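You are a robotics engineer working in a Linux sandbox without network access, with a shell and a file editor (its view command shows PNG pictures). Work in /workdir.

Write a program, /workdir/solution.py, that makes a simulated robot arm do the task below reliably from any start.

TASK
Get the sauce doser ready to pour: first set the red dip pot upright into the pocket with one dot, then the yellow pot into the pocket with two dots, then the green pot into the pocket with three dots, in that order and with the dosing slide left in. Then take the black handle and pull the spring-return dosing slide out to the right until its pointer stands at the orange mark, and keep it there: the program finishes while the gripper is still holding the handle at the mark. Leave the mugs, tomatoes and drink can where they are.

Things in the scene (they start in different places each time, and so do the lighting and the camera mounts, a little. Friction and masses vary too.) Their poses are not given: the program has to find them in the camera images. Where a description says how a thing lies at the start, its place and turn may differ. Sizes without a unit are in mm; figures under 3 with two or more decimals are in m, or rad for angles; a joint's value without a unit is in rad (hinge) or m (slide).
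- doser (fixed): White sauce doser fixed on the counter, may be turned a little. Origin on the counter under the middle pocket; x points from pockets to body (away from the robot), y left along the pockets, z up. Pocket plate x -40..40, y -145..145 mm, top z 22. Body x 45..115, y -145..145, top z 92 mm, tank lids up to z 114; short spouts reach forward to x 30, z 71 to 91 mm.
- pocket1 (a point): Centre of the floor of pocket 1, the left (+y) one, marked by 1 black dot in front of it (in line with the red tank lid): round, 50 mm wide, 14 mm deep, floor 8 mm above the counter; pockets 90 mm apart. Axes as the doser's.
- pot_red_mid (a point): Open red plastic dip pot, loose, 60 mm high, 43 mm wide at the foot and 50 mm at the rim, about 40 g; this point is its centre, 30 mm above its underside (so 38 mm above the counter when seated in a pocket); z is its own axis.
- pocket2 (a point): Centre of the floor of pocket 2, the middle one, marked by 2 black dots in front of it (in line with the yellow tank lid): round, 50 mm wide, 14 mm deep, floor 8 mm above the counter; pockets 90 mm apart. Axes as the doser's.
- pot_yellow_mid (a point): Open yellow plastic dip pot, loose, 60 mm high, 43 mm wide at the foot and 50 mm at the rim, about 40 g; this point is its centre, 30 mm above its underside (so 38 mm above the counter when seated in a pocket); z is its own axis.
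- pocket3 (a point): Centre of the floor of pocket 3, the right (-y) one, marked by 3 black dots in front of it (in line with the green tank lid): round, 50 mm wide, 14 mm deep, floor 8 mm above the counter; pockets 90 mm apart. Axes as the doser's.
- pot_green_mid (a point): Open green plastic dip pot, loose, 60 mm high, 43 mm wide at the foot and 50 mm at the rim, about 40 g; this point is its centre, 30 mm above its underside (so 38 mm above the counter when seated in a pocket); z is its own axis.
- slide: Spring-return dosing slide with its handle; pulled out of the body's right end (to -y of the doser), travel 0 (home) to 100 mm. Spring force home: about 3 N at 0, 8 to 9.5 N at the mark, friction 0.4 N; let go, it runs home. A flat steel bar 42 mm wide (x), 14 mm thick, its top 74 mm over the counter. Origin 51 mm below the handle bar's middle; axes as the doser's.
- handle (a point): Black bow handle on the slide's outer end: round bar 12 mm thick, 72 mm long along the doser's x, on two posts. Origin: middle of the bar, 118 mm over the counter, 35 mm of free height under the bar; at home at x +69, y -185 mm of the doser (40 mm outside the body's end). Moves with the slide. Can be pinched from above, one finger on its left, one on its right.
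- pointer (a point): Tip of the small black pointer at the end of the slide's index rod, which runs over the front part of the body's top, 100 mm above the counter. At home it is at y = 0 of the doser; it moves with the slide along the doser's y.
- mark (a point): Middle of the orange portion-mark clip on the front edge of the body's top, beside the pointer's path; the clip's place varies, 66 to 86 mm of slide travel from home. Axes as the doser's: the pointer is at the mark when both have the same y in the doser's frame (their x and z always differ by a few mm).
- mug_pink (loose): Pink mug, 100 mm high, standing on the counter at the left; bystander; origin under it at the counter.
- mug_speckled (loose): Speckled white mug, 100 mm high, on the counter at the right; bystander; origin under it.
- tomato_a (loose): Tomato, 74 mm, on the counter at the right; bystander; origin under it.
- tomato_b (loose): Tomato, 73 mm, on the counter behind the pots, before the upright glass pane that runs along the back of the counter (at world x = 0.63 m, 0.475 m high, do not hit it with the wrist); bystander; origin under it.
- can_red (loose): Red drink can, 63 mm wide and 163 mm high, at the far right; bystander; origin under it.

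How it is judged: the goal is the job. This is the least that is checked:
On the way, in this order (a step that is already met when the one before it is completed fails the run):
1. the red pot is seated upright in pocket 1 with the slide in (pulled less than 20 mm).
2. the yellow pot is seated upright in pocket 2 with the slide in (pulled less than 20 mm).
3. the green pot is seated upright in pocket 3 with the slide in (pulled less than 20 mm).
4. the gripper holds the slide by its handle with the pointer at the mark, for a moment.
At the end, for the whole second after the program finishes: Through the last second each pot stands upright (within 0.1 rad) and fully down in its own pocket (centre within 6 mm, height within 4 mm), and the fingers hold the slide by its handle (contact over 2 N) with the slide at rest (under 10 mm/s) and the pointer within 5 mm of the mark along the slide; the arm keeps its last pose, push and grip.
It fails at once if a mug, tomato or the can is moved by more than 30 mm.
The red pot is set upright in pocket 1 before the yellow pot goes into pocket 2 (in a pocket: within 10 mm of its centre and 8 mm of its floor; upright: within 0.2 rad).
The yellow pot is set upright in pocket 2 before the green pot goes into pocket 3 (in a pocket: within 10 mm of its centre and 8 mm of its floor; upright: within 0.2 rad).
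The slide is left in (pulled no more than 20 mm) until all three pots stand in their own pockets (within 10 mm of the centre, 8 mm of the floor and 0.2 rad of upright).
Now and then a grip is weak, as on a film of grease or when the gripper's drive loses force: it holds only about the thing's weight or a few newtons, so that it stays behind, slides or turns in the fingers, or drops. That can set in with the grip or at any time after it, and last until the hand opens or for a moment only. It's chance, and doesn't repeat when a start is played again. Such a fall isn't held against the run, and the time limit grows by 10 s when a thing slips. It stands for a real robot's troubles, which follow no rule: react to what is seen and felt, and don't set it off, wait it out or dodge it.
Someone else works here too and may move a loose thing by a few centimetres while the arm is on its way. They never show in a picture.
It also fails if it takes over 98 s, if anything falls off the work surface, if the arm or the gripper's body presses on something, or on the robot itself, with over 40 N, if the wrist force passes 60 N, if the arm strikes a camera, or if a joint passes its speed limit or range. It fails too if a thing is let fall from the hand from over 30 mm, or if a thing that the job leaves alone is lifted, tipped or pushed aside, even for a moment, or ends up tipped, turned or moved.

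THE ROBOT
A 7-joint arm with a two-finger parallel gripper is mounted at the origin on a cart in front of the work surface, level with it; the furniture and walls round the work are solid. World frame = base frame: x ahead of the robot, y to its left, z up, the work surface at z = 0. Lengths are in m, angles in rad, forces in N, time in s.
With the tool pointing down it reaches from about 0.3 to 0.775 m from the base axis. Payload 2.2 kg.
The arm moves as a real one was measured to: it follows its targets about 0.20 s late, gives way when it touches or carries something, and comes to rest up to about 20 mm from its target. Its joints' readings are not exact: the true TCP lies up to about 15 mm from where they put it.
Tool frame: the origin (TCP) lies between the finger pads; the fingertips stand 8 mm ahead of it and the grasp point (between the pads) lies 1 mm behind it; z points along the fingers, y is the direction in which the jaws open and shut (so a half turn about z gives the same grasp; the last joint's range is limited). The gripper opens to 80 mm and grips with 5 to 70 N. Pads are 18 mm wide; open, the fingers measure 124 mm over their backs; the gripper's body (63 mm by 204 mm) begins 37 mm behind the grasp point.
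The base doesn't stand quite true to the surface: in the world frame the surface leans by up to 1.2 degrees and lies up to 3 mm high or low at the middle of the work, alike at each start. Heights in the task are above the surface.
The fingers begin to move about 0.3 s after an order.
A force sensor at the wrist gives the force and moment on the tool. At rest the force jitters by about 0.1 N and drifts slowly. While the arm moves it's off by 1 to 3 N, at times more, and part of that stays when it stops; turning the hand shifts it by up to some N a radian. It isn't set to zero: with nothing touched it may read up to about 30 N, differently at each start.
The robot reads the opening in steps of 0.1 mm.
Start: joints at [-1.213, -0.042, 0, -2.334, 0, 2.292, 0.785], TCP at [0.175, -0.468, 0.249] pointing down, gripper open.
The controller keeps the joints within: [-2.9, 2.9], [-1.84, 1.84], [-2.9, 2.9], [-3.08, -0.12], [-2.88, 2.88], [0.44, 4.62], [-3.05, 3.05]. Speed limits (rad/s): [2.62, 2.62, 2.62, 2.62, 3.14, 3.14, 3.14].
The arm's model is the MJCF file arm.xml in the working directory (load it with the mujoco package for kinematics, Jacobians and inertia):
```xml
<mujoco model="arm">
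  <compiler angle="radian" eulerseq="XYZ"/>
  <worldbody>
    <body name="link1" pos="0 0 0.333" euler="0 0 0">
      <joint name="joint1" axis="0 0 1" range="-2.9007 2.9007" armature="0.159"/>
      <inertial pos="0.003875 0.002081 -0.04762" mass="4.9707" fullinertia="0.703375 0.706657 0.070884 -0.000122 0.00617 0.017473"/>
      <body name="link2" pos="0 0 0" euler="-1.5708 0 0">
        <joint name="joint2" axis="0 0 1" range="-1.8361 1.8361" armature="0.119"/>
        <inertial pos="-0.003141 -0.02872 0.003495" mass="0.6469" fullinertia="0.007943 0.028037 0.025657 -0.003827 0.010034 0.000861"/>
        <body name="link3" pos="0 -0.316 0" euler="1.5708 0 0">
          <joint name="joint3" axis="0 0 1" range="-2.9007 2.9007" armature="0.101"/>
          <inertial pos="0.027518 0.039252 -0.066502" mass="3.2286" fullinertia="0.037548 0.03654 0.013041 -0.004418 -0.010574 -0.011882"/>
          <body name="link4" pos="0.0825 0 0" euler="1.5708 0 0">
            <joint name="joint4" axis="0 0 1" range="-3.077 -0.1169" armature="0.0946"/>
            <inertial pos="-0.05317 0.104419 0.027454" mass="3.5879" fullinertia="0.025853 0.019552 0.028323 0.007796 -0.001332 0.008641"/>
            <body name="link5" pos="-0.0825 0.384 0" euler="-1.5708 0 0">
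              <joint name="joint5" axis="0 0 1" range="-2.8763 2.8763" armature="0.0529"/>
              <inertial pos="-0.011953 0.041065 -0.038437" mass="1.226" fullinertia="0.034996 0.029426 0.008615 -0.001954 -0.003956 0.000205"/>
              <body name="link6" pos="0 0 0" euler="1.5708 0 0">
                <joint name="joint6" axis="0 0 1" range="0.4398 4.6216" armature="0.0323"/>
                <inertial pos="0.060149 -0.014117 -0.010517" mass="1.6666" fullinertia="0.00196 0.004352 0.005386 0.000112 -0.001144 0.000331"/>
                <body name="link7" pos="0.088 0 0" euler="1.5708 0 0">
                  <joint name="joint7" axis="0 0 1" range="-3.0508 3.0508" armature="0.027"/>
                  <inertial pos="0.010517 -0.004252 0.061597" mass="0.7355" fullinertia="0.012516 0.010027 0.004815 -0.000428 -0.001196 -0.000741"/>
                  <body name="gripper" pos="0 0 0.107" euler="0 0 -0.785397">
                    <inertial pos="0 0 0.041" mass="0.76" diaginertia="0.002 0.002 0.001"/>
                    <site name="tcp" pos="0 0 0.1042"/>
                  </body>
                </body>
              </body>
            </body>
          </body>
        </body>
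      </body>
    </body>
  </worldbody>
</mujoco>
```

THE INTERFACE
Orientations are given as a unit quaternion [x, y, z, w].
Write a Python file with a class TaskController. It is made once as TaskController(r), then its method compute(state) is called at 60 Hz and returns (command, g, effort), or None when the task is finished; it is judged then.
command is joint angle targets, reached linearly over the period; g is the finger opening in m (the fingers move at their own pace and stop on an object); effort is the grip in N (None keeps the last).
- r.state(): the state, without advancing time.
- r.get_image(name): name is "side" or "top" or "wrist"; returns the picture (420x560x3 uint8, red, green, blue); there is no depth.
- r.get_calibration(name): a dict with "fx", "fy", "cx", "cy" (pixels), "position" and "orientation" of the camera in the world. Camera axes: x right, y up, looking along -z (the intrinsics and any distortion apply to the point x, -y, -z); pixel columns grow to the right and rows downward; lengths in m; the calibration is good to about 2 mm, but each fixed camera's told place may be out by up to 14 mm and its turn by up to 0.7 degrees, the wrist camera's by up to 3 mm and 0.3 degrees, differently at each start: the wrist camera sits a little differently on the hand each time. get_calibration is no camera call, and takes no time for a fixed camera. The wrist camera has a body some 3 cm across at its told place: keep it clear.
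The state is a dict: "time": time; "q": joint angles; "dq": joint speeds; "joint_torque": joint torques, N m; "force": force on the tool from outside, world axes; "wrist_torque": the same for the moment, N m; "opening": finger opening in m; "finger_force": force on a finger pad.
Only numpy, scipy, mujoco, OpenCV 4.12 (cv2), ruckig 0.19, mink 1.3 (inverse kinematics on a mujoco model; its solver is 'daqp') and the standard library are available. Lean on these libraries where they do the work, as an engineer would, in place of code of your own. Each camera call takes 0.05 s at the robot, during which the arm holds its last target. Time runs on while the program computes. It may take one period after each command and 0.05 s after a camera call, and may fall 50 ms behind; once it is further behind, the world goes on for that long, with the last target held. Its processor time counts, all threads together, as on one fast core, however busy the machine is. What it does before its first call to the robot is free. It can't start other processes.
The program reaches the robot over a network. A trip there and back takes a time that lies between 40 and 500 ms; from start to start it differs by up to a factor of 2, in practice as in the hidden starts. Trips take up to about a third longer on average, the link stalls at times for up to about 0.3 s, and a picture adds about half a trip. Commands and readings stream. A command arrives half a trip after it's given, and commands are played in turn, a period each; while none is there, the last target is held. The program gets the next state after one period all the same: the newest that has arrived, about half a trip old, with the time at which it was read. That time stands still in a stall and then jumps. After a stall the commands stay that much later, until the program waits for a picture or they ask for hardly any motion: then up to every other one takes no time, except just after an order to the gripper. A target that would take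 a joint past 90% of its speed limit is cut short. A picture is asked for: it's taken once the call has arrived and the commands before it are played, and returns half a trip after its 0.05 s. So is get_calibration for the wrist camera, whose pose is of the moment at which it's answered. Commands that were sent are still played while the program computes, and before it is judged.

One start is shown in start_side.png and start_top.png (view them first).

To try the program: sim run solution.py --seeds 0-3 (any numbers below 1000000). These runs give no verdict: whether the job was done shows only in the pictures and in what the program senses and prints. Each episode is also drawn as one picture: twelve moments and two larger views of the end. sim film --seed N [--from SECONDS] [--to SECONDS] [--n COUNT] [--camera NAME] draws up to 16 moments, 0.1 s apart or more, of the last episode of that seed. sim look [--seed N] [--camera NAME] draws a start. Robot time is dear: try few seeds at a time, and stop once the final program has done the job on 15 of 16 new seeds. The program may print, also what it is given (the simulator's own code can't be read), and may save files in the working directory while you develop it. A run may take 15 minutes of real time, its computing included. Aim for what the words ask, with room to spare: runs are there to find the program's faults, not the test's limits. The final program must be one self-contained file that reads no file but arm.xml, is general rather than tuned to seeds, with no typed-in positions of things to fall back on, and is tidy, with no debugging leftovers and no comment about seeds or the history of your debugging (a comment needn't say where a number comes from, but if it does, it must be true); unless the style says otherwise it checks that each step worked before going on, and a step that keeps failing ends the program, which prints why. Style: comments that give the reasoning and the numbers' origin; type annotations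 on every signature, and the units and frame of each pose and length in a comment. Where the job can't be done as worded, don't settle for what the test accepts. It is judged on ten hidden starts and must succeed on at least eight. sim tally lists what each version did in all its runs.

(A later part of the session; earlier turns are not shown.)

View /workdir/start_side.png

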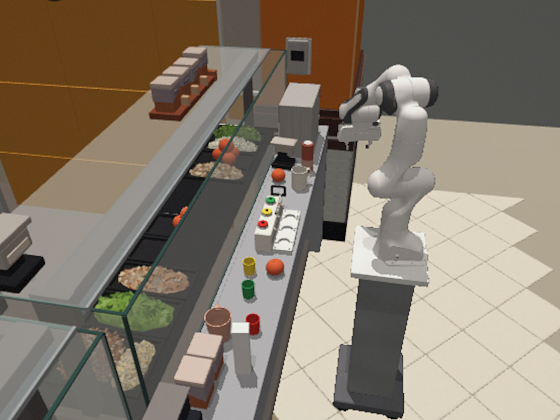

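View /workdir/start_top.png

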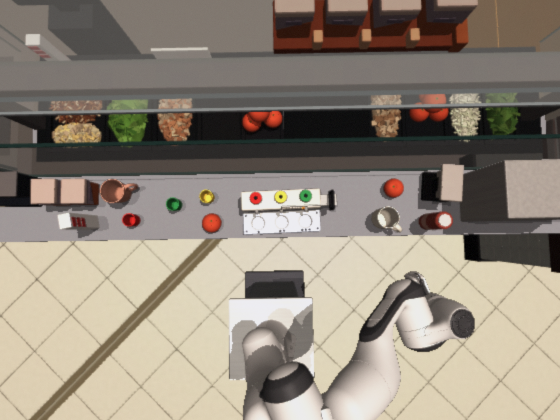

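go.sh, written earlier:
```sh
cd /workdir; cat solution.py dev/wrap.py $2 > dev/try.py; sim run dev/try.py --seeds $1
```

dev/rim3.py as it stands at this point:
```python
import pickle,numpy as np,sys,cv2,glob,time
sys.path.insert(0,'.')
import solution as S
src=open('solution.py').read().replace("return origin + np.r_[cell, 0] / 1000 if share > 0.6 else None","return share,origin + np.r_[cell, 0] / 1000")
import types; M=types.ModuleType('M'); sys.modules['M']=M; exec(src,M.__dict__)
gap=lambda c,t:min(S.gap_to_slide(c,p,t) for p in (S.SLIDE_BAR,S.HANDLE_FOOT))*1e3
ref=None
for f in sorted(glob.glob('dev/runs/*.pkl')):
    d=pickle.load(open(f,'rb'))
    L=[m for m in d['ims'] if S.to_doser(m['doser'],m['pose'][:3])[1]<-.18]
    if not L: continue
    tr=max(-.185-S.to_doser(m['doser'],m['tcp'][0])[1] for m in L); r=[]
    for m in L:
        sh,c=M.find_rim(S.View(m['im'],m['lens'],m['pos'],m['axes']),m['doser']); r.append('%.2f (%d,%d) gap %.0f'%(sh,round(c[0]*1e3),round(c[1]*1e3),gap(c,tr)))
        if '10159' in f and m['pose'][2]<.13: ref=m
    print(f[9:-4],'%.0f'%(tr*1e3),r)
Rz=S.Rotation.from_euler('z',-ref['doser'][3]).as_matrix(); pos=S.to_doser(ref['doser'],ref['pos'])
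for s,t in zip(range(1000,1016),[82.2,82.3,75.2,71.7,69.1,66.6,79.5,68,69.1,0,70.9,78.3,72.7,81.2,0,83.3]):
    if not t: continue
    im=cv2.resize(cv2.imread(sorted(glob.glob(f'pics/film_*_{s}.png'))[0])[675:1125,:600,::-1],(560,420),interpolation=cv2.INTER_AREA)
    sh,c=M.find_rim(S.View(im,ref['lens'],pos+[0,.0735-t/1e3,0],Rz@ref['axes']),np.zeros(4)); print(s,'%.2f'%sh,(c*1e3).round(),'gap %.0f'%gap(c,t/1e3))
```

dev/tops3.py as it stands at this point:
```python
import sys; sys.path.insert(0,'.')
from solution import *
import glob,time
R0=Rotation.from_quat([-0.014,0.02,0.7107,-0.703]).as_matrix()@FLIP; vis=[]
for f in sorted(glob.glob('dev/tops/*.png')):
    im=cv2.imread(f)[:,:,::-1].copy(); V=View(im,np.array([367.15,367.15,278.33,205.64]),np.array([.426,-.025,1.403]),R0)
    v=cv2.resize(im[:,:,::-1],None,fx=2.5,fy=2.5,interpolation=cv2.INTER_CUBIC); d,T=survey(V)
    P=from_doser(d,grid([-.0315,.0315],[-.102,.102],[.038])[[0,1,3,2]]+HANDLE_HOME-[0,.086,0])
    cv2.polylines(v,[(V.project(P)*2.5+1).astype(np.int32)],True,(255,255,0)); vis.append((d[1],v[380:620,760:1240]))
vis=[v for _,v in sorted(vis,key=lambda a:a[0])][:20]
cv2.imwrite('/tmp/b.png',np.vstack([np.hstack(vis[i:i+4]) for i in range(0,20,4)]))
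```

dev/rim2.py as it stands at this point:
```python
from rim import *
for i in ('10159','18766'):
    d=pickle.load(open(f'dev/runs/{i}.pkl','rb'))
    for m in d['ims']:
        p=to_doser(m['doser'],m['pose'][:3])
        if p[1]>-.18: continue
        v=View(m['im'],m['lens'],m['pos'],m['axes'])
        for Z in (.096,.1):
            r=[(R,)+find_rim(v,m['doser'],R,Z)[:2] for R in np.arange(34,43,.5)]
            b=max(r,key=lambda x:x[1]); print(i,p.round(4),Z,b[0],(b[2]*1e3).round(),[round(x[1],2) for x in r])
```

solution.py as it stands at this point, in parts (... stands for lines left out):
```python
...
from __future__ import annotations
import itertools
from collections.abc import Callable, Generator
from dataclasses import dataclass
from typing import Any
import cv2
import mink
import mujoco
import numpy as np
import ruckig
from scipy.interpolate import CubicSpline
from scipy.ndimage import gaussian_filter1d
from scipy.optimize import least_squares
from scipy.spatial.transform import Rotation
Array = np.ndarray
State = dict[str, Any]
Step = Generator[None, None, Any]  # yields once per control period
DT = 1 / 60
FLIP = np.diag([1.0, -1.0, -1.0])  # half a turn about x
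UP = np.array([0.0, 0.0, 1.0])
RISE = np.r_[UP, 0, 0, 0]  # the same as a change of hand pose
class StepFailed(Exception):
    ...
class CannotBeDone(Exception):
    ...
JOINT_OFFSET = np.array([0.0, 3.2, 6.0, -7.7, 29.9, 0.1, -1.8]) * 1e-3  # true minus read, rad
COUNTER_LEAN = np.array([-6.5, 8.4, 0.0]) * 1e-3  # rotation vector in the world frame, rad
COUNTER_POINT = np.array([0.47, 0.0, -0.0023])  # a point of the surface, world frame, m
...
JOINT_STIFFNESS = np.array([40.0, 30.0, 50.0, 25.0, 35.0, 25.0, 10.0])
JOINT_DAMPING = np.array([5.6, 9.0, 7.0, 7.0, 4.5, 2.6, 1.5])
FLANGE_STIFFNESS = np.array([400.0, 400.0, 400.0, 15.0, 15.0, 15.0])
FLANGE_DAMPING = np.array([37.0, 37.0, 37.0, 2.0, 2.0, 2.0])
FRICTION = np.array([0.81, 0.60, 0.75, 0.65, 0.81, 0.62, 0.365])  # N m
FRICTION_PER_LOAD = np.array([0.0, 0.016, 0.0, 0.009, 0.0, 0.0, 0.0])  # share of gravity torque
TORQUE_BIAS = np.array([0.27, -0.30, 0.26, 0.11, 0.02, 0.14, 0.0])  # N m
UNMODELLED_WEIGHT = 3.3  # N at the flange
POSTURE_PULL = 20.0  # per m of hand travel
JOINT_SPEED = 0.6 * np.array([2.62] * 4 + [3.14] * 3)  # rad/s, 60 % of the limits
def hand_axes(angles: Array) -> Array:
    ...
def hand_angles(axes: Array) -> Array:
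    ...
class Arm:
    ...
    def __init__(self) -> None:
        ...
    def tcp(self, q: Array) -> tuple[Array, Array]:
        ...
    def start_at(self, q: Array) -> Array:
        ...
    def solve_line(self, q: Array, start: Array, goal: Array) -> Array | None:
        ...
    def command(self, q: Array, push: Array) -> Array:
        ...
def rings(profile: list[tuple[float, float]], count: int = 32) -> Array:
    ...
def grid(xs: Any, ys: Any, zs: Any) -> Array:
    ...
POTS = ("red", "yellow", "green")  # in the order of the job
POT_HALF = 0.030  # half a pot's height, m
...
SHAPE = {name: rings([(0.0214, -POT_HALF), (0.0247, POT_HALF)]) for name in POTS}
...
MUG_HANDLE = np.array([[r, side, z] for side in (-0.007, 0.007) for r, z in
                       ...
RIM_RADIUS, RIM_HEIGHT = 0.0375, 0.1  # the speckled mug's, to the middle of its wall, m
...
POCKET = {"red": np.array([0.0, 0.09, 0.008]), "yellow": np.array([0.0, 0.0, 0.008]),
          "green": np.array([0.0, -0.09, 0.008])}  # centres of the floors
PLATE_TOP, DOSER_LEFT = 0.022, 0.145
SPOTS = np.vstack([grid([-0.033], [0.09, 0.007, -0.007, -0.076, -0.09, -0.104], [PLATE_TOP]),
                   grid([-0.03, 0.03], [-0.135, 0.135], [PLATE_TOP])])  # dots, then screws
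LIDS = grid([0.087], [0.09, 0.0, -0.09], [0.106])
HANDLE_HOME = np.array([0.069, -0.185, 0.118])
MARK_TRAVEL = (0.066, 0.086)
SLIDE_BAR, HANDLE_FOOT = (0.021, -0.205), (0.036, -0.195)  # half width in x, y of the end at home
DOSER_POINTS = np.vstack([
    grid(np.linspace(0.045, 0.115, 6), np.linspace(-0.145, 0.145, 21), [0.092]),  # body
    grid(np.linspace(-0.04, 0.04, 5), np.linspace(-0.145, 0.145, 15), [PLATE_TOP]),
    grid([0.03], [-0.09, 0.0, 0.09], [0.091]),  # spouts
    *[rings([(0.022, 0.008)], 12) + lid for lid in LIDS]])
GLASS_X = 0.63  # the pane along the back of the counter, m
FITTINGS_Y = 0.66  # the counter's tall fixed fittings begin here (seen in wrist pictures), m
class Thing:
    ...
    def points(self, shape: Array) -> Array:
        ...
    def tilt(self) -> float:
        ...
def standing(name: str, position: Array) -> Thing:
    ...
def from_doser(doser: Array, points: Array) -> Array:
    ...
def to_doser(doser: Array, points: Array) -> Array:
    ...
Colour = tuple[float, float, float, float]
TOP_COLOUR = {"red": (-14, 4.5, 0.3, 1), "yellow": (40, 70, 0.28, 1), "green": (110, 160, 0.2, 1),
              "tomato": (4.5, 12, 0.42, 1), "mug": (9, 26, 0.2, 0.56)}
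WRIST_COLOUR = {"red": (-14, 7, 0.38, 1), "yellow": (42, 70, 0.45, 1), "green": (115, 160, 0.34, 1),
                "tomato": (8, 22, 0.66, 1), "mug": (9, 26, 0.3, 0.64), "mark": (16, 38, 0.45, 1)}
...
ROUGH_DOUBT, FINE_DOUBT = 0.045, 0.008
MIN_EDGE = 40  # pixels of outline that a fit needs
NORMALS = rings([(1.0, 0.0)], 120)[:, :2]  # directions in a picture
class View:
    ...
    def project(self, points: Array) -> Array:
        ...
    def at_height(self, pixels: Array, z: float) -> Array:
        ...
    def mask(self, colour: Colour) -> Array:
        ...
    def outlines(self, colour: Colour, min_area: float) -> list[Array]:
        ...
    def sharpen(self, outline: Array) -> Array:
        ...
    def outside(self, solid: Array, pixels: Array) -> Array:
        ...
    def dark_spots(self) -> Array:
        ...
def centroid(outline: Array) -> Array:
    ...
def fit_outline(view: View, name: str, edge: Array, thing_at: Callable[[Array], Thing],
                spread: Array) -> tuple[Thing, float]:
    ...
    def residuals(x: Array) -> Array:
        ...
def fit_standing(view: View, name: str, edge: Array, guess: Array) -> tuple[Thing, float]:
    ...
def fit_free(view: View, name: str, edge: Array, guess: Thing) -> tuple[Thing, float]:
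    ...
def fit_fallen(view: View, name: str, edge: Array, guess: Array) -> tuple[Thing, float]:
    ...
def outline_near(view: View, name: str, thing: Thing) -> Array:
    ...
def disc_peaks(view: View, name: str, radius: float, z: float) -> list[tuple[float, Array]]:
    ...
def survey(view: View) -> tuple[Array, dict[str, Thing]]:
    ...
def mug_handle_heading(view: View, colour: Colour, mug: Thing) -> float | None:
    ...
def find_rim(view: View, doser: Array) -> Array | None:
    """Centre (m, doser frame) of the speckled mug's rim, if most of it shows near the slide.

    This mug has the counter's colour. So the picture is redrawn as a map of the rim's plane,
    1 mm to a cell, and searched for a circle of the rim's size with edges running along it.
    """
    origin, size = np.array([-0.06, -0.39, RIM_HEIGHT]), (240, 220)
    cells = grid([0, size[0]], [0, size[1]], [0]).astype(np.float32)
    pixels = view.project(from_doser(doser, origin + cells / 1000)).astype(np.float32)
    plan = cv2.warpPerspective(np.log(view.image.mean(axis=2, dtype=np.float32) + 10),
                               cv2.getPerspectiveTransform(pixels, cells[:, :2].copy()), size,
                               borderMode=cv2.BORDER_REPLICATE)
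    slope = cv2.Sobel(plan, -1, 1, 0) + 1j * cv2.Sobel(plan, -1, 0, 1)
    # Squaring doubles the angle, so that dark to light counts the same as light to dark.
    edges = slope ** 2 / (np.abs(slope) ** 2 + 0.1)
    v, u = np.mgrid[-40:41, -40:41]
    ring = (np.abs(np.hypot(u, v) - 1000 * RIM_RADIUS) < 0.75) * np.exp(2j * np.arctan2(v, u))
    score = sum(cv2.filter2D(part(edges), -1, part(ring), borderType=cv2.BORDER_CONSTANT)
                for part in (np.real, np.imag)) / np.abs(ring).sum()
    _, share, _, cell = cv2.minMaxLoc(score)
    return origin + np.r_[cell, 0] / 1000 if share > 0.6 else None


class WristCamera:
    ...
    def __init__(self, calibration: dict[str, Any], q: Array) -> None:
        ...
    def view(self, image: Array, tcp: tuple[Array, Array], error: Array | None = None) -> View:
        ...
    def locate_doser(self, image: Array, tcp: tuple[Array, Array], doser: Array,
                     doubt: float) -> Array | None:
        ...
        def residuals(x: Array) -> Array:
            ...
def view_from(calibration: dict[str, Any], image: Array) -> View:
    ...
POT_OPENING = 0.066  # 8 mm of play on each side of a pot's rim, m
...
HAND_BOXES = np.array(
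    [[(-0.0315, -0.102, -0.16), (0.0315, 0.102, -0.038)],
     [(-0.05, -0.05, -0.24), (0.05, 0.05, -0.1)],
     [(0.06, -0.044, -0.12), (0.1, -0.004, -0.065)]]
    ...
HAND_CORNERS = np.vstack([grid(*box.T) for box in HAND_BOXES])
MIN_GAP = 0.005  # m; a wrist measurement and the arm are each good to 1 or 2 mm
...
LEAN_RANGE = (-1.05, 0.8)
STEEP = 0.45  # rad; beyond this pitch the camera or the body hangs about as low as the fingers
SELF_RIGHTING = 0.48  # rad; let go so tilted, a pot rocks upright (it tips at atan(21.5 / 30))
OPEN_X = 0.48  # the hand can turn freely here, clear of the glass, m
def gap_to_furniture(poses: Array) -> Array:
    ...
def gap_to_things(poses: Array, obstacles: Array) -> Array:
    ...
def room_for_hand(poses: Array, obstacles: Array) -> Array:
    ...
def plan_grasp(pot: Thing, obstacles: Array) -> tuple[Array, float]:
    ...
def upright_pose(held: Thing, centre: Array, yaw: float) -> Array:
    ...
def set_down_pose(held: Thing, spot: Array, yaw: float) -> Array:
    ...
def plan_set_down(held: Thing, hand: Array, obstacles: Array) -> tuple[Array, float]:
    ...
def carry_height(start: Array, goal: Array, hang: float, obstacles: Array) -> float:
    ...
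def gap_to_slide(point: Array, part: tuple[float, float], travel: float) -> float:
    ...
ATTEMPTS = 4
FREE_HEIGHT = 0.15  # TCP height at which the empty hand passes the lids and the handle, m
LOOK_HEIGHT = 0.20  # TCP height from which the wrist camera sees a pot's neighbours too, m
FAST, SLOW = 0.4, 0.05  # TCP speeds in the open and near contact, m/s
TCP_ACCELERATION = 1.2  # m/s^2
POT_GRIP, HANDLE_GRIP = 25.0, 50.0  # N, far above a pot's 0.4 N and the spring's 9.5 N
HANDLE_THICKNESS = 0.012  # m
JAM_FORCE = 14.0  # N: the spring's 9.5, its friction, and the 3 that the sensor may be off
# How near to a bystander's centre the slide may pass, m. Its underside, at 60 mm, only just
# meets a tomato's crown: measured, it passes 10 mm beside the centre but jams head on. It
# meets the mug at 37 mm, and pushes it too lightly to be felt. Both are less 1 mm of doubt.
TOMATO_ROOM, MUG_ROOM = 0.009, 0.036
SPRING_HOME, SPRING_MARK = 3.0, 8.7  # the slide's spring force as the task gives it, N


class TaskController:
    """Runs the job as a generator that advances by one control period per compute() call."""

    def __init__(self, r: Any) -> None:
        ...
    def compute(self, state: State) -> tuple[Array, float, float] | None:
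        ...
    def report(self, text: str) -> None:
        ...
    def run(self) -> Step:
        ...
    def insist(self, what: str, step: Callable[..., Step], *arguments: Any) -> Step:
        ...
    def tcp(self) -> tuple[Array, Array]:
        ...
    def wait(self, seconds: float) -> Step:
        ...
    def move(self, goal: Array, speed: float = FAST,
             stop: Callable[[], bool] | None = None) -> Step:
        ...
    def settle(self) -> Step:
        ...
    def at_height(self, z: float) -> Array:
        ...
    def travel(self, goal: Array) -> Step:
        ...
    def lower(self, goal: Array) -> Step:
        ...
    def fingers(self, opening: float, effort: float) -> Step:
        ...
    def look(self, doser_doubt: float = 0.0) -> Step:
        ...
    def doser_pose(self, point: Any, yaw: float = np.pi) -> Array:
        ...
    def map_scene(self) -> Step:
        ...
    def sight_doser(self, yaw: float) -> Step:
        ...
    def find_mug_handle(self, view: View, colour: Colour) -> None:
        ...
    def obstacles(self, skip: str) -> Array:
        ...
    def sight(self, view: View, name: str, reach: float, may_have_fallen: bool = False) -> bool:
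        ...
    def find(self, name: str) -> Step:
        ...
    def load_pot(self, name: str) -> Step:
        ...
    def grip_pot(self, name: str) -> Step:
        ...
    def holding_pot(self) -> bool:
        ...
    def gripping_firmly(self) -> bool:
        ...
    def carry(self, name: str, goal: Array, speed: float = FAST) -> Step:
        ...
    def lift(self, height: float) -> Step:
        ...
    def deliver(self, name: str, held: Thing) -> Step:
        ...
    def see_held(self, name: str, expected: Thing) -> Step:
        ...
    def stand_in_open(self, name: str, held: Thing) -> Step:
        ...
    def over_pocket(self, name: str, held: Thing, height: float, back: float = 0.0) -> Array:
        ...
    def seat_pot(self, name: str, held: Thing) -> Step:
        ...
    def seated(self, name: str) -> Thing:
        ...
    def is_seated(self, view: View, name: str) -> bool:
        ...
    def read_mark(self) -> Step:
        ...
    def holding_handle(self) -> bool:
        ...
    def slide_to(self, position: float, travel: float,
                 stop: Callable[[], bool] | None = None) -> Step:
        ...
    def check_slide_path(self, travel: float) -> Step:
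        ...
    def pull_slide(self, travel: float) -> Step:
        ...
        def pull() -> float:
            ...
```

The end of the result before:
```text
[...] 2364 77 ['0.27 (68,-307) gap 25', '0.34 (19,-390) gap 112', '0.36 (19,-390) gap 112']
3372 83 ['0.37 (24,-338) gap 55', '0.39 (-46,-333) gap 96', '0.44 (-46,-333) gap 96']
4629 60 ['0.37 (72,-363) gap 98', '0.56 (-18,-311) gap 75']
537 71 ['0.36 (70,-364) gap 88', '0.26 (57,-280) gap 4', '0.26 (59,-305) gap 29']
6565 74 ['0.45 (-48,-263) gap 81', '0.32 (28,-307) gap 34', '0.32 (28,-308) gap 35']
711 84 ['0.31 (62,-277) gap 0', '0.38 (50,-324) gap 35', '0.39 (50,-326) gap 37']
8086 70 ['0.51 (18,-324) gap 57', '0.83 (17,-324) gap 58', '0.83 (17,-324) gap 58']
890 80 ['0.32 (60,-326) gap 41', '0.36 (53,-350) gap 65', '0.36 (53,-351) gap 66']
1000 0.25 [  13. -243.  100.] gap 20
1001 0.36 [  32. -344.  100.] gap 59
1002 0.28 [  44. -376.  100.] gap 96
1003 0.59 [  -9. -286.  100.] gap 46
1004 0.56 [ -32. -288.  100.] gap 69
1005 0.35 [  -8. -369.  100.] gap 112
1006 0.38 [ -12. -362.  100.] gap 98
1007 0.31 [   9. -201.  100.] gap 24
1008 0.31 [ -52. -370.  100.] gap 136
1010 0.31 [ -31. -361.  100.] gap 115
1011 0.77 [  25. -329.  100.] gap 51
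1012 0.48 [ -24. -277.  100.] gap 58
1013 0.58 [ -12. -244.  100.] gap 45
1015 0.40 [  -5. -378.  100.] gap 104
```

```bash
cd /workdir && python - <<'E'
s=open('solution.py').read()
for a,b in [("meets the mug at 37 mm, and","meets the mug at 36 mm, and"),("0.009, 0.036","0.009, 0.035"),
("""    return origin + np.r_[cell, 0] / 1000 if share > 0.6 else None""","""    # In logged pictures chance circles scored under 0.4, and a mug in the slide's way over 0.6.
    return origin + np.r_[cell, 0] / 1000 if share > 0.55 else None""")]:
    assert s.count(a)==1; s=s.replace(a,b)
open('solution.py','w').write(s)
E
awk 'length>100' solution.py; sim run solution.py --seeds 1009,1013 | grep -v "is seated"; sim tally | tail -1
```

```text
seed 1009: ran (52.74 s, 0.28 s of it while the program computed)
  peaks (forces smoothed over 0.04 s; joint_speed as a share of its limit): {'wrist_N': 5.05, 'joint_speed': 0.6}; upsets: ['pot_red was moved 32 mm at 5.2 s']
  printed:
      9.6 s  red pot gripped with 39 mm of room
     20.8 s  yellow pot gripped with 16 mm of room
     33.2 s  green pot gripped with 30 mm of room
     37.0 s  seating the green pot: the grip gave way
     42.3 s  green pot gripped with 30 mm of room
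     50.0 s  mark at 73.9 mm of travel
     51.4 s  stopping: a mug stands in the slide's path, and must not be moved
seed 1013: ran (48.85 s, 0.21 s of it while the program computed)
  peaks (forces smoothed over 0.04 s; joint_speed as a share of its limit): {'wrist_N': 9.79, 'joint_speed': 0.6}; upsets: ['pot_red was moved 30 mm at 5.9 s']
  printed:
     10.2 s  red pot gripped with 39 mm of room
     21.2 s  yellow pot gripped with 11 mm of room
     32.8 s  green pot gripped with 22 mm of room
     40.5 s  mark at 81.1 mm of travel
     46.9 s  slide +2.3 mm short of the mark, pulling 9.0 N
     47.5 s  slide +0.3 mm short of the mark, pulling 9.2 N
     47.5 s  done: holding the slide at the mark
seed 1009 drawn, picture: /workdir/pics/film_54_1009.png
seed 1013 drawn, picture: /workdir/pics/film_54_1013.png
2 run
version 14, solution.py as it stands: 2 runs, on seeds 1009,1013; peak wrist force 10 N, highest fall 0 mm, largest shift of a thing to be left alone 1 mm
```

```bash
cd /workdir && sim run solution.py --seeds 2000-2007 | tee dev/final_a.txt | grep -vE "is seated|gripped with|drawn"; sim tally | tail -1
```

```text
seed 2000: ran (72.76 s, 1.46 s of it while the program computed)
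  peaks (forces smoothed over 0.04 s; joint_speed as a share of its limit): {'wrist_N': 9.77, 'joint_speed': 0.76}; upsets: ['pot_red was moved 18 mm at 2.0 s']
  printed:
     53.3 s  green pot stood in the open
     64.8 s  mark at 81.0 mm of travel
     70.8 s  slide +2.4 mm short of the mark, pulling 9.2 N
     71.4 s  slide +0.4 mm short of the mark, pulling 9.6 N
     71.4 s  done: holding the slide at the mark
seed 2001: ran (50.65 s, 0.37 s of it while the program computed)
  peaks (forces smoothed over 0.04 s; joint_speed as a share of its limit): {'wrist_N': 9.66, 'joint_speed': 0.6}
  printed:
     42.3 s  mark at 79.5 mm of travel
     48.7 s  slide +2.1 mm short of the mark, pulling 8.8 N
     49.3 s  slide +0.2 mm short of the mark, pulling 9.1 N
     49.3 s  done: holding the slide at the mark
seed 2002: ran (47.13 s, 0.55 s of it while the program computed)
  peaks (forces smoothed over 0.04 s; joint_speed as a share of its limit): {'wrist_N': 9.89, 'joint_speed': 0.6}
  printed:
     39.1 s  mark at 83.0 mm of travel
     45.2 s  slide +2.7 mm short of the mark, pulling 9.2 N
     45.8 s  slide +0.6 mm short of the mark, pulling 9.7 N
     45.8 s  done: holding the slide at the mark
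seed 2003: ran (50.13 s, 0.61 s of it while the program computed)
  peaks (forces smoothed over 0.04 s; joint_speed as a share of its limit): {'wrist_N': 9.91, 'joint_speed': 0.61}
  printed:
     41.5 s  mark at 82.7 mm of travel
     48.1 s  slide +2.4 mm short of the mark, pulling 9.2 N
     48.8 s  slide +0.4 mm short of the mark, pulling 9.7 N
     48.8 s  done: holding the slide at the mark
seed 2004: ran (52.88 s, 0.26 s of it while the program computed)
  peaks (forces smoothed over 0.04 s; joint_speed as a share of its limit): {'wrist_N': 3.0, 'joint_speed': 0.6}; upsets: ['pot_red was moved 35 mm at 5.1 s']
  printed:
     13.6 s  seating the red pot: the grip gave way
     50.1 s  mark at 85.1 mm of travel
     51.5 s  stopping: a mug stands in the slide's path, and must not be moved
seed 2005: ran (46.25 s, 0.28 s of it while the program computed)
  peaks (forces smoothed over 0.04 s; joint_speed as a share of its limit): {'wrist_N': 9.18, 'joint_speed': 0.61}; upsets: ['pot_red was moved 27 mm at 5.5 s']
  printed:
     38.5 s  mark at 74.4 mm of travel
     44.4 s  slide +1.3 mm short of the mark, pulling 8.8 N
     44.9 s  slide +0.4 mm short of the mark, pulling 8.9 N
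     44.9 s  done: holding the slide at the mark
seed 2006: ran (43.4 s, 0.23 s of it while the program computed)
  peaks (forces smoothed over 0.04 s; joint_speed as a share of its limit): {'wrist_N': 5.64, 'joint_speed': 0.6}; upsets: ['pot_red was moved 24 mm at 5.1 s']
  printed:
     40.6 s  mark at 66.8 mm of travel
     42.1 s  stopping: a mug stands in the slide's path, and must not be moved
seed 2007: ran (55.11 s, 0.47 s of it while the program computed)
  peaks (forces smoothed over 0.04 s; joint_speed as a share of its limit): {'wrist_N': 9.55, 'joint_speed': 0.6}; upsets: ['pot_red was moved 34 mm at 5.0 s']
  printed:
     34.0 s  green pot stood in the open
     47.1 s  mark at 73.8 mm of travel
     53.1 s  slide +1.3 mm short of the mark, pulling 8.7 N
     53.8 s  slide +0.2 mm short of the mark, pulling 8.9 N
     53.8 s  done: holding the slide at the mark
8 run
version 14, solution.py as it stands: 10 runs, on seeds 1009,1013,2000-2007; peak wrist force 10 N, highest fall 0 mm, largest shift of a thing to be left alone 2 mm
```

```bash
cd /workdir && cat > dev/blocked2.py <<'E'
import pickle,numpy as np,sys,cv2,glob,types
sys.path.insert(0,'.')
import solution as S
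src=open('solution.py').read().replace("return origin + np.r_[cell, 0] / 1000 if share > 0.55 else None","return share,origin + np.r_[cell, 0] / 1000")
M=types.ModuleType('M'); sys.modules['M']=M; exec(src,M.__dict__)
m=pickle.load(open('dev/runs/10159.pkl','rb'))['ims'][-4]
Rz=S.Rotation.from_euler('z',-m['doser'][3]).as_matrix(); pos=S.to_doser(m['doser'],m['pos']); out=[]
for a in sys.argv[1:]:
    s,t=a.split(':'); t=float(t)/1e3
    F=cv2.imread(sorted(glob.glob(f'pics/film_*_{s}.png'))[-1])
    im=cv2.resize(F[675:1125,:600,::-1],(560,420),interpolation=cv2.INTER_AREA)
    v=S.View(im,m['lens'],pos+[0,-t/2,0],Rz@m['axes']); sh,c=M.find_rim(v,np.zeros(4))
    print(s,'mug %.2f'%sh,(c*1e3).round(),'gap',[round(S.gap_to_slide(c,p,t)*1e3) for p in (S.SLIDE_BAR,S.HANDLE_FOOT)])
    for o in v.outlines(S.WRIST_COLOUR['tomato'],1500):
        T,sh=S.fit_standing(v,'tomato',v.sharpen(o),v.at_height(S.centroid(o),.03)); print('   tomato %.2f'%sh,(T.centre*1e3).round(),round(S.gap_to_slide(T.centre,S.SLIDE_BAR,t)*1e3))
    b=im[...,::-1].copy(); cv2.polylines(b,[v.project(S.rings([(.0375,0)])+c).round().astype(np.int32)],True,(255,255,0),1)
    for w,e in (S.SLIDE_BAR,S.HANDLE_FOOT):
        cv2.polylines(b,[v.project(np.array([[.069-w,-.175,.074],[.069-w,e-t,.074],[.069+w,e-t,.074],[.069+w,-.175,.074]])).round().astype(np.int32)],False,(0,255,0),1)
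    out.append(b)
cv2.imwrite('/tmp/b.png',np.hstack(out))
E
python dev/blocked2.py 2004:85.1 2006:66.8; head -22 dev/final_a.txt
```

View /tmp/b.png

```text
2004 mug 0.79 [  10. -306.  100.] gap [41, 35]
   tomato 0.58 [ 101. -366.   32.] 76
2006 mug 0.83 [  40. -305.  100.] gap [34, 43]
   tomato 0.52 [ 128. -360.   32.] 96
seed 2000: ran (72.76 s, 1.46 s of it while the program computed)
  peaks (forces smoothed over 0.04 s; joint_speed as a share of its limit): {'wrist_N': 9.77, 'joint_speed': 0.76}; upsets: ['pot_red was moved 18 mm at 2.0 s']
  printed:
      9.2 s  red pot gripped with 17 mm of room
     15.0 s  red pot is seated, 0.7 mm off centre
     20.0 s  yellow pot gripped with 27 mm of room
     26.0 s  yellow pot is seated, 0.5 mm off centre
     32.0 s  green pot gripped with 9 mm of room
     38.7 s  green pot is seated, 1.3 mm off centre
     39.7 s  red pot is seated, 1.0 mm off centre
     39.7 s  yellow pot is seated, 0.2 mm off centre
     47.2 s  green pot gripped with 16 mm of room
     53.3 s  green pot stood in the open
     58.8 s  green pot gripped with 17 mm of room
     64.8 s  green pot is seated, 0.8 mm off centre
     64.8 s  mark at 81.0 mm of travel
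     70.8 s  slide +2.4 mm short of the mark, pulling 9.2 N
     71.4 s  slide +0.4 mm short of the mark, pulling 9.6 N
     71.4 s  done: holding the slide at the mark
seed 2001: ran (50.65 s, 0.37 s of it while the program computed)
  peaks (forces smoothed over 0.04 s; joint_speed as a share of its limit): {'wrist_N': 9.66, 'joint_speed': 0.6}
  printed:
```

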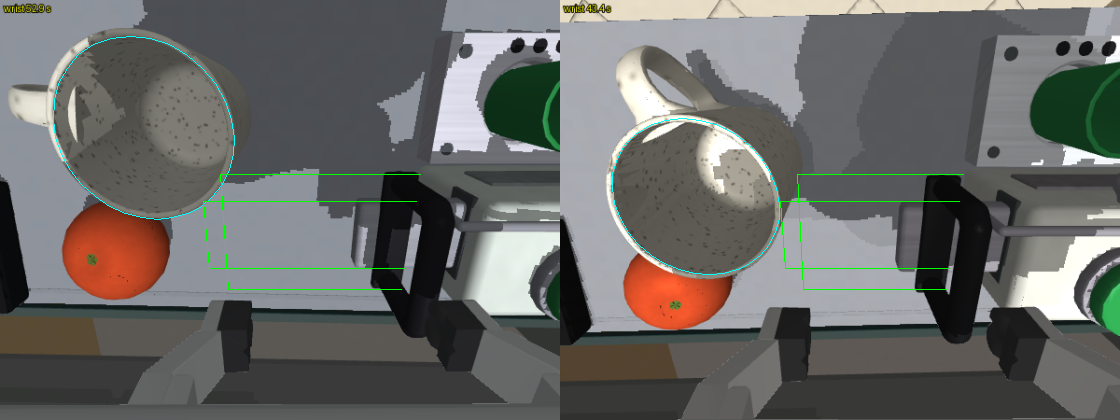

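```bash
cd /workdir && sim film --seed 2000 --from 36 --to 51 --n 16 --camera wrist
cat > dev/touch.py <<'E'

_B2=TaskController
class TaskController(_B2):
    def is_seated(s,v,n): return True
    def run(s):
        yield from s.map_scene()
        travel=yield from s.read_mark()
        for extra in (0.0,0.006,None):
            s.push=np.zeros(3)
            yield from s.travel(s.doser_pose(HANDLE_HOME+[0,-travel/2,0.032]))
            print('   rim',find_rim((yield from s.look()),s.doser))
            if extra is None: break
            yield from s.pull_slide(travel+extra)
            yield from s.slide_to(0.0,travel); yield from s.fingers(0.04,HANDLE_GRIP); s.push=np.zeros(3)
E
bash dev/go.sh 2004,2006 dev/touch.py
```

```text
picture: /workdir/pics/part_7_2000.png
seed 2004: ran (28.99 s, 0.31 s of it while the program computed)
  peaks (forces smoothed over 0.04 s; joint_speed as a share of its limit): {'wrist_N': 10.99, 'joint_speed': 0.61}
  printed:
    id 1163 delay 0.22499999999999998
      5.8 s  mark at 84.5 mm of travel
       rim [ 0.008 -0.307  0.1  ]
     12.6 s  slide +2.7 mm short of the mark, pulling 9.3 N
     13.3 s  slide -0.9 mm short of the mark, pulling 9.4 N
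     13.3 s  done: holding the slide at the mark
       rim [ 0.008 -0.308  0.1  ]
     22.6 s  slide +3.9 mm short of the mark, pulling 10.2 N
     23.3 s  slide +0.7 mm short of the mark, pulling 10.4 N
     23.3 s  done: holding the slide at the mark
       rim [ 0.009 -0.311  0.1  ]
seed 2006: ran (26.67 s, 0.09 s of it while the program computed)
  peaks (forces smoothed over 0.04 s; joint_speed as a share of its limit): {'wrist_N': 9.75, 'joint_speed': 0.6}
  printed:
    id 3624 delay 0.2
      5.4 s  mark at 66.6 mm of travel
       rim [ 0.04  -0.304  0.1  ]
     11.4 s  slide +1.1 mm short of the mark, pulling 8.6 N
     12.0 s  slide +0.4 mm short of the mark, pulling 9.0 N
     12.0 s  done: holding the slide at the mark
       rim [ 0.04  -0.305  0.1  ]
     20.8 s  slide +2.1 mm short of the mark, pulling 9.2 N
     21.5 s  slide +0.5 mm short of the mark, pulling 9.4 N
     21.5 s  done: holding the slide at the mark
       rim [ 0.039 -0.311  0.1  ]
seed 2004 drawn, picture: /workdir/pics/film_64_2004.png
seed 2006 drawn, picture: /workdir/pics/film_64_2006.png
2 run
```

View /workdir/pics/part_7_2000.png

```bash
cd /workdir && sim tally | tail -1; cat > dev/rim4.py <<'E'
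import pickle,numpy as np,sys,cv2,types
sys.path.insert(0,'.')
import solution as S
src=open('solution.py').read().replace("_, share, _, cell = cv2.minMaxLoc(score)","""_, share, _, cell = cv2.minMaxLoc(score)
    g=cv2.GaussianBlur(score,(0,0),1.5); w=np.clip(g-0.85*g.max(),0,None); cell=np.array([(w.sum(0)*np.arange(240)).sum(),(w.sum(1)*np.arange(220)).sum()])/w.sum()""")
M=types.ModuleType('M'); sys.modules['M']=M; exec(src,M.__dict__)
for i in ('1163','3624','10159','18766'):
    d=pickle.load(open(f'dev/runs/{i}.pkl','rb')); print(i)
    for m in d['ims']:
        p=S.to_doser(m['doser'],m['tcp'][0])
        if p[1]>-.18: continue
        v=S.View(m['im'],m['lens'],m['pos'],m['axes']); c=M.find_rim(v,m['doser']); c0=S.find_rim(v,m['doser'])
        if c is None: continue
        tr=-.185-p[1]
        print('  z %.0f out %.1f'%(p[2]*1e3,tr*1e3),(c0[:2]*1e3).round(1),(c[:2]*1e3).round(1),[round(S.gap_to_slide(c,q,tr)*1e3,1) for q in (S.SLIDE_BAR,S.HANDLE_FOOT)] if p[2]<.13 else '')
    m=[m for m in d['ims'] if abs(S.to_doser(m['doser'],m['pose'][:3])[2]-.21)<.002][-1]; v=S.View(m['im'],m['lens'],m['pos'],m['axes'])
    for o in v.outlines(S.WRIST_COLOUR['mark'],60):
        P=S.to_doser(m['doser'],v.at_height(o,.088))
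        if abs(P[:,0].mean()-.045)<.015 and -.1<P[:,1].mean()<-.06: print('  clip width',np.ptp(P[:,1])*1e3)
E
python dev/rim4.py
```

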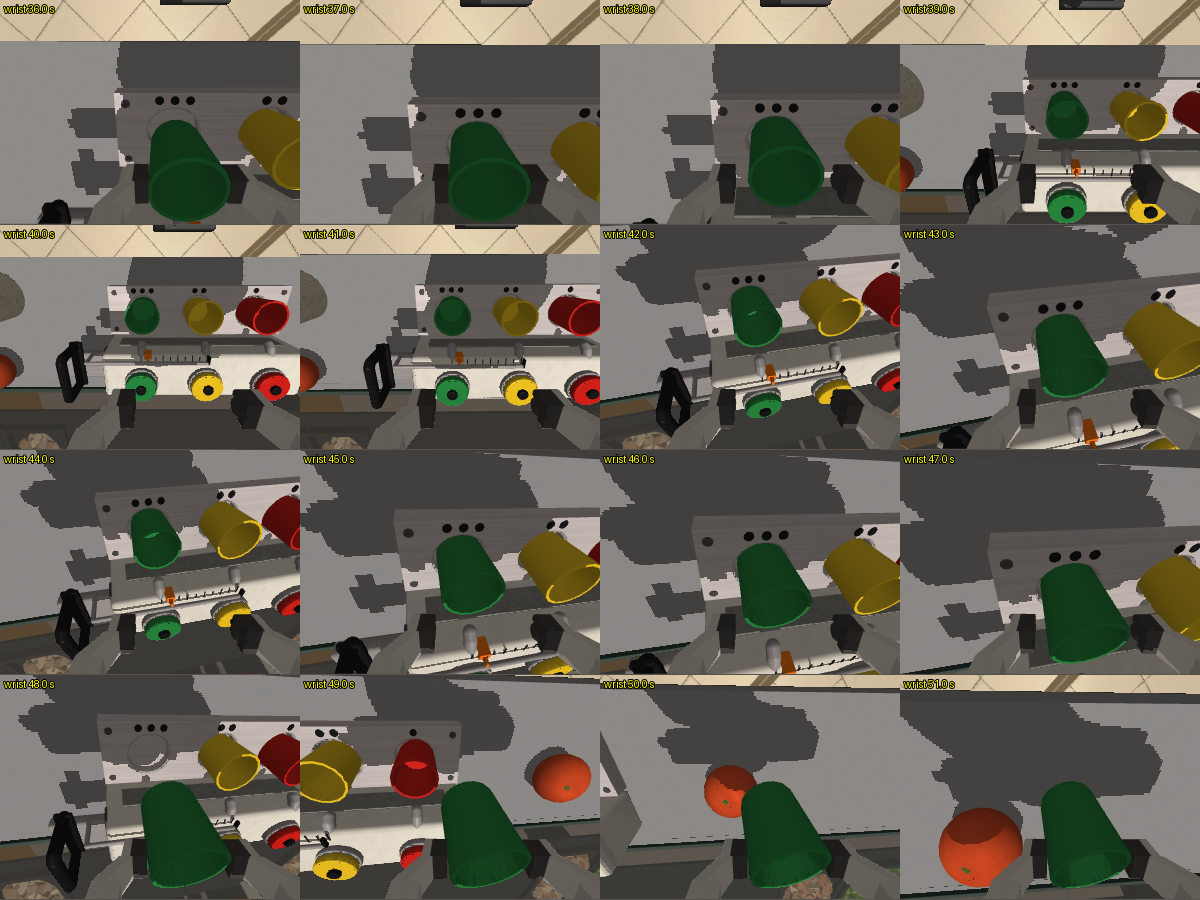

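```text
version 15, dev/try.py: 2 runs, on seeds 2004,2006; peak wrist force 11 N, highest fall 0 mm, largest shift of a thing to be left alone 7 mm
1163
  z 148 out 42.1 [   8. -307.] [   9.3 -307.2] 
  z 118 out 81.8 [   8. -307.] [   9.5 -308.3] [44.1, 39.3]
  z 118 out 85.4 [   8. -309.] [   9.1 -309.7] [43.5, 37.9]
  z 150 out 41.3 [   8. -308.] [   9.4 -308.4] 
  z 118 out 86.6 [  10. -311.] [   8.6 -310.8] [43.8, 38.0]
  z 118 out 89.8 [   7. -312.] [   7.7 -313.3] [44.3, 38.0]
  z 150 out 41.3 [   9. -311.] [   8.2 -311.7] 
  clip width 10.427969887019772
3624
  z 148 out 33.4 [  40. -304.] [  40.  -304.7] 
  z 150 out -1.6 [  39. -304.] [  39.8 -304.4] 
  z 118 out 65.5 [  39. -306.] [  39.5 -306.6] [37.1, 46.1]
  z 118 out 66.1 [  39. -306.] [  39.4 -307.2] [37.1, 46.1]
  z 149 out 32.4 [  40. -305.] [  40.  -306.3] 
  z 151 out -2.0 [  39. -305.] [  39.5 -305.8] 
  z 118 out 70.5 [  38. -310.] [  38.4 -311.4] [37.1, 45.8]
  z 118 out 72.1 [  37. -312.] [  38.2 -312.9] [37.1, 45.8]
  z 150 out 32.3 [  39. -311.] [  38.5 -311.9] 
  clip width 9.625596219758572
10159
  z 150 out 0.2 [  22. -291.] [  23.1 -291.1] 
  z 118 out 71.5 [  19. -300.] [  19.7 -301.8] [37.9, 37.7]
  z 118 out 73.5 [  18. -302.] [  19.4 -303.6] [38.0, 37.6]
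  z 151 out -1.0 [  19. -301.] [  19.5 -301.5] 
  clip width 9.706708599721697
18766
  z 148 out -0.5 [  21. -282.] [  22.5 -281.7] 
  z 118 out 80.0 [  18. -310.] [  16.4 -309.5] [40.0, 38.3]
  z 118 out 82.8 [  15. -311.] [  15.7 -312.1] [40.4, 38.4]
  clip width 10.369692256941745
```

```bash
cd /workdir && cat > dev/stop.py <<'E'

_B2=TaskController
class TaskController(_B2):
    def run(s):
        yield from s.map_scene()
        for name in POTS:
            yield from s.insist(name, s.load_pot, name)
        yield from s.travel(s.doser_pose([0.02, 0.024 - np.mean(MARK_TRAVEL), 0.21]))
        for k in range(3):
            v=yield from s.look(FINE_DOUBT); print([s.is_seated(v,n) for n in POTS])
        v=yield from s.find('green'); print(s.is_seated(v,'green'),s.things['green'])
E
bash dev/go.sh 2000 dev/stop.py
```

```text
seed 2000: ran (29.83 s, 0.68 s of it while the program computed)
  peaks (forces smoothed over 0.04 s; joint_speed as a share of its limit): {'wrist_N': 5.36, 'joint_speed': 0.61}; upsets: ['pot_red was moved 18 mm at 1.9 s']
  printed:
    id 7978 delay 0.1833
      9.2 s  red pot gripped with 16 mm of room
     15.0 s  red pot is seated, 0.5 mm off centre
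     20.1 s  yellow pot gripped with 27 mm of room
     26.0 s  yellow pot is seated, 0.6 mm off centre
    Traceback (most recent call last):
      File "/workdir/dev/try.py", line 1212, in compute
        try: c=super().compute(st)
               ~~~~~~~~~~~~~~~^^^^
      File "/workdir/dev/try.py", line 721, in compute
        next(self.job)
        ~~~~^^^^^^^^^^
      File "/workdir/dev/try.py", line 1224, in run
        yield from s.insist(name, s.load_pot, name)
      File "/workdir/dev/try.py", line 746, in insist
        return (yield from step(*arguments))
                ^^^^^^^^^^^^^^^^^^^^^^^^^^^
      File "/workdir/dev/try.py", line 947, in load_pot
        held = yield from self.grip_pot(name)
               ^^^^^^^^^^^^^^^^^^^^^^^^^^^^^^
      File "/workdir/dev/try.py", line 956, in grip_pot
        grasp, gap = plan_grasp(planned, self.obstacles(name))
                     ~~~~~~~~~~^^^^^^^^^^^^^^^^^^^^^^^^^^^^^^^
      File "/workdir/dev/try.py", line 607, in plan_grasp
        angles = angles[np.abs(angles[:, 0] - middle) < 2.85]
                               ~~~~~~^^^^^^
    IndexError: index 0 is out of bounds for axis 1 with size 0
seed 2000 drawn, picture: /workdir/pics/film_65_2000.png
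1 run
```

```bash
cd /workdir && python - <<'E'
import pickle,numpy as np,sys,cv2
sys.path.insert(0,'.')
import solution as S
d=pickle.load(open('dev/runs/7978.pkl','rb')); out=[]
for m in d['ims'][-2:]+[d['ims'][2]]:
    v=S.View(m['im'],m['lens'],m['pos'],m['axes']); k=v.mask(S.WRIST_COLOUR['green'])
    im=np.clip(m['im'][...,::-1]*1.6,0,255).astype(np.uint8)
    for o in v.outlines(S.WRIST_COLOUR['green'],150):
        for p in v.sharpen(o): im[int(round(p[1])),int(round(p[0]))]=(255,0,255)
    out.append(np.vstack([im,np.repeat(k[...,None]*255,3,2)])); print(m['st']['time'],m['things']['green'])
    hsv=cv2.cvtColor(m['im'].astype(np.float32),cv2.COLOR_RGB2HSV); g=cv2.erode(((hsv[...,0]>90)&(hsv[...,0]<180)&(hsv[...,1]>.4)).astype(np.uint8),np.ones((3,3)))>0
    if g.any(): print(np.percentile(hsv[g],[1,10,50,90,99],axis=0).round(2).T)
cv2.imwrite('/tmp/g.png',np.hstack(out))
E
```

View /tmp/g.png

```text
26.0333 (array([0.57111188, 0.34292928, 0.03      ]), array([0., 0., 1.]))
[[121.56 128.44 130.55 132.26 133.26]
 [  0.45   0.59   0.66   0.7    0.72]
 [ 87.2  110.   133.   135.   137.  ]]
28.0917 (array([0.57111188, 0.34292928, 0.03      ]), array([0., 0., 1.]))
[[122.   125.81 130.34 132.99 134.57]
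 [  0.41   0.43   0.49   0.66   0.73]
 [ 63.    65.    70.   138.   141.  ]]
5.5583 (array([0.57320348, 0.34747167, 0.03      ]), array([0., 0., 1.]))
[[124.52 129.23 134.59 138.67 142.41]
 [  0.62   0.68   0.78   0.9    1.  ]
 [ 43.    45.    48.    51.    54.  ]]
```

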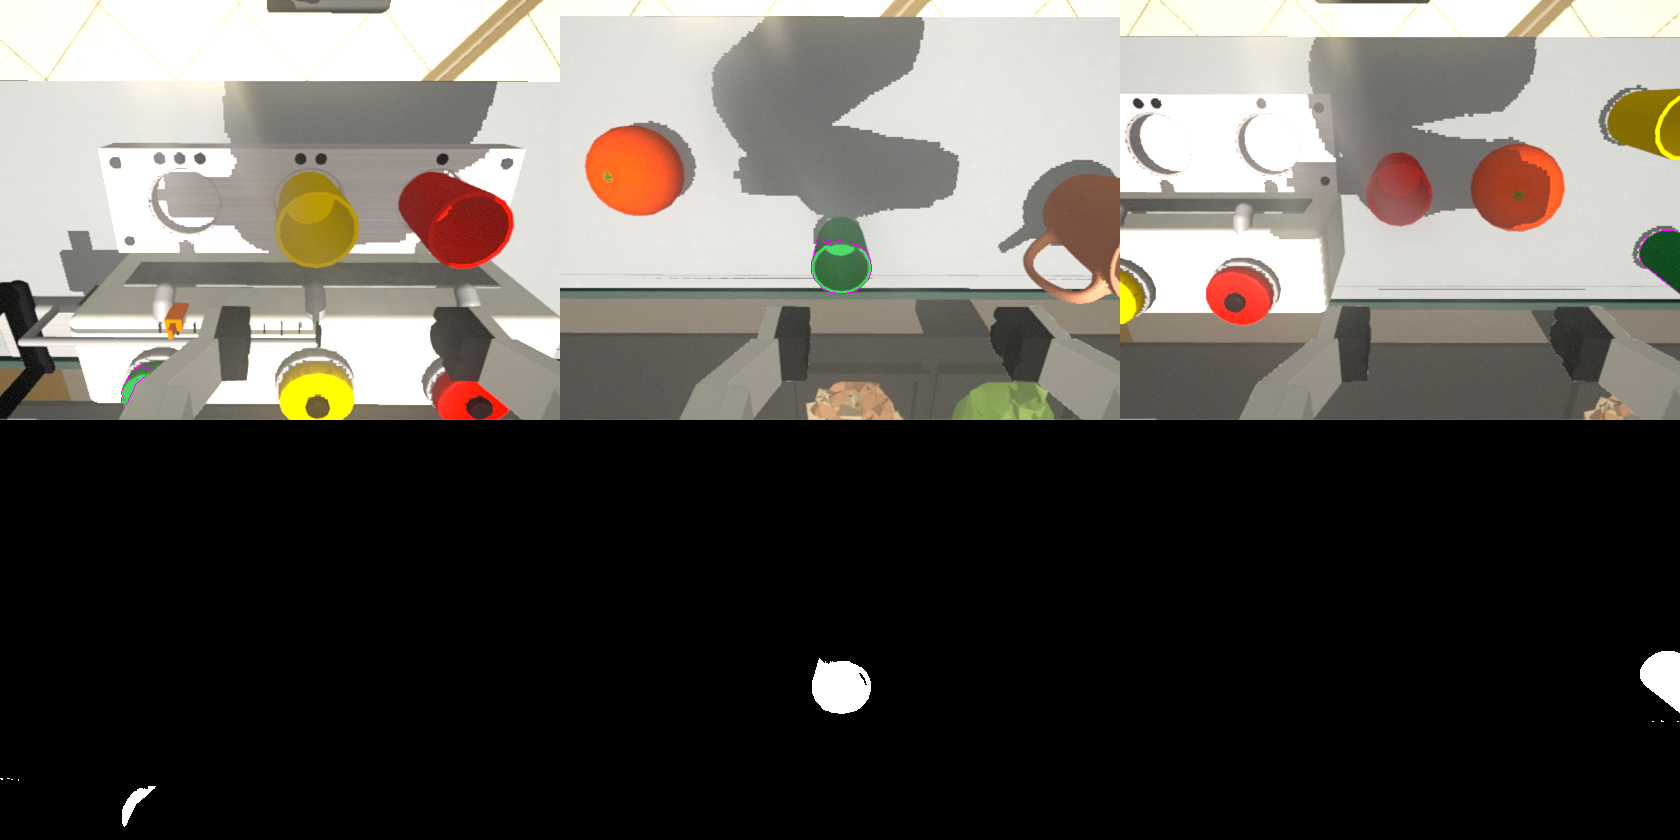

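```bash
cd /workdir && cat > dev/col.py <<'E'
import pickle,numpy as np,sys,cv2,glob
sys.path.insert(0,'.')
import solution as S
loose={'red':(-20,12,.15,1),'yellow':(35,75,.33,1),'green':(95,162,.12,1)}
rows={n:[] for n in S.POTS}
for f in sorted(glob.glob('dev/runs/*.pkl')):
    d=pickle.load(open(f,'rb'))
    for k,m in enumerate(d['ims'][:-1]+d['ims'][-1:]):
        v=S.View(m['im'],m['lens'],m['pos'],m['axes']); hsv=cv2.cvtColor(cv2.blur(m['im'].astype(np.float32),(3,3)),cv2.COLOR_RGB2HSV)
        nxt=d['ims'][min(k+1,len(d['ims'])-1)]
        for n in S.POTS:
            if 'things' not in nxt or n not in nxt['things']: continue
            best=None
            for mm in (m,nxt):
                t=S.Thing(*mm['things'][n]); P=t.points(S.SHAPE[n])
                if ((P-v.position)@v.axes)[:,2].min()<.05: continue
                z=np.zeros((420,560),np.uint8); cv2.fillConvexPoly(z,cv2.convexHull(v.project(P).round().astype(np.int32)),1); z[300:]=0
                z=cv2.erode(z,np.ones((11,11)))>0
                if z.sum()<800: continue
                c=v.mask(loose[n])[z].mean()
                if c>.97: best=z
            if best is None: continue
            h,s,val=hsv[best].T; h=(h+180)%360-180 if n=='red' else h
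            rows[n].append((v.mask(S.WRIST_COLOUR[n])[best].mean(),*np.percentile(h,[2,98]),np.percentile(s,3),np.percentile(s*val,3),f[9:-4],k))
for n in S.POTS:
    R=rows[n]; print(n,len(R),'hue',min(r[1] for r in R),max(r[2] for r in R),'min chroma',min(r[4] for r in R))
    for r in sorted(R,key=lambda r:r[3])[:7]: print('   cover %.2f hue %.0f..%.0f sat %.2f chroma %.0f'%r[:5],r[5:])
    for r in sorted(R)[:3]: print('  * cover %.2f hue %.0f..%.0f sat %.2f chroma %.0f'%r[:5],r[5:])
E
python dev/col.py
```

```text
red 153 hue -5.523811035156251 21.595921020508015 min chroma 15.13778
   cover 0.96 hue 0..5 sat 0.18 chroma 20 ('16357', 13)
   cover 0.96 hue -6..5 sat 0.19 chroma 23 ('10560', 16)
   cover 0.95 hue -1..12 sat 0.22 chroma 15 ('1912', 16)
   cover 0.96 hue -0..5 sat 0.25 chroma 17 ('2364', 16)
   cover 0.97 hue -2..5 sat 0.31 chroma 21 ('711', 16)
   cover 0.95 hue 0..4 sat 0.35 chroma 27 ('4629', 5)
   cover 0.97 hue 1..9 sat 0.38 chroma 38 ('7225', 10)
  * cover 0.95 hue 0..4 sat 0.35 chroma 27 ('4629', 5)
  * cover 0.95 hue -1..12 sat 0.22 chroma 15 ('1912', 16)
  * cover 0.96 hue -6..5 sat 0.19 chroma 23 ('10560', 16)
yellow 136 hue 44.43891387939453 75.77409255981468 min chroma 35.65332
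   cover 0.97 hue 50..76 sat 0.38 chroma 36 ('3372', 15)
   cover 0.97 hue 52..55 sat 0.49 chroma 56 ('7225', 15)
   cover 1.00 hue 44..48 sat 0.50 chroma 46 ('7978', 6)
   cover 1.00 hue 48..51 sat 0.54 chroma 45 ('3372', 17)
   cover 0.97 hue 50..54 sat 0.56 chroma 48 ('537', 17)
   cover 1.00 hue 45..55 sat 0.57 chroma 42 ('7394', 3)
   cover 0.98 hue 49..52 sat 0.57 chroma 54 ('10560', 15)
  * cover 0.97 hue 50..76 sat 0.38 chroma 36 ('3372', 15)
  * cover 0.97 hue 52..55 sat 0.49 chroma 56 ('7225', 15)
  * cover 0.97 hue 50..54 sat 0.56 chroma 48 ('537', 17)
green 160 hue 123.3278564453125 186.89091125488275 min chroma 16.666664
   cover 0.24 hue 123..132 sat 0.25 chroma 17 ('7978', 6)
   cover 0.97 hue 134..187 sat 0.27 chroma 22 ('10560', 12)
   cover 0.90 hue 134..141 sat 0.28 chroma 23 ('4629', 13)
   cover 0.77 hue 125..132 sat 0.28 chroma 20 ('7978', 10)
   cover 0.96 hue 136..141 sat 0.31 chroma 26 ('4629', 15)
   cover 0.95 hue 135..139 sat 0.33 chroma 33 ('4629', 14)
   cover 1.00 hue 132..137 sat 0.40 chroma 23 ('7394', 2)
  * cover 0.24 hue 123..132 sat 0.25 chroma 17 ('7978', 6)
  * cover 0.77 hue 125..132 sat 0.28 chroma 20 ('7978', 10)
  * cover 0.90 hue 134..141 sat 0.28 chroma 23 ('4629', 13)
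```

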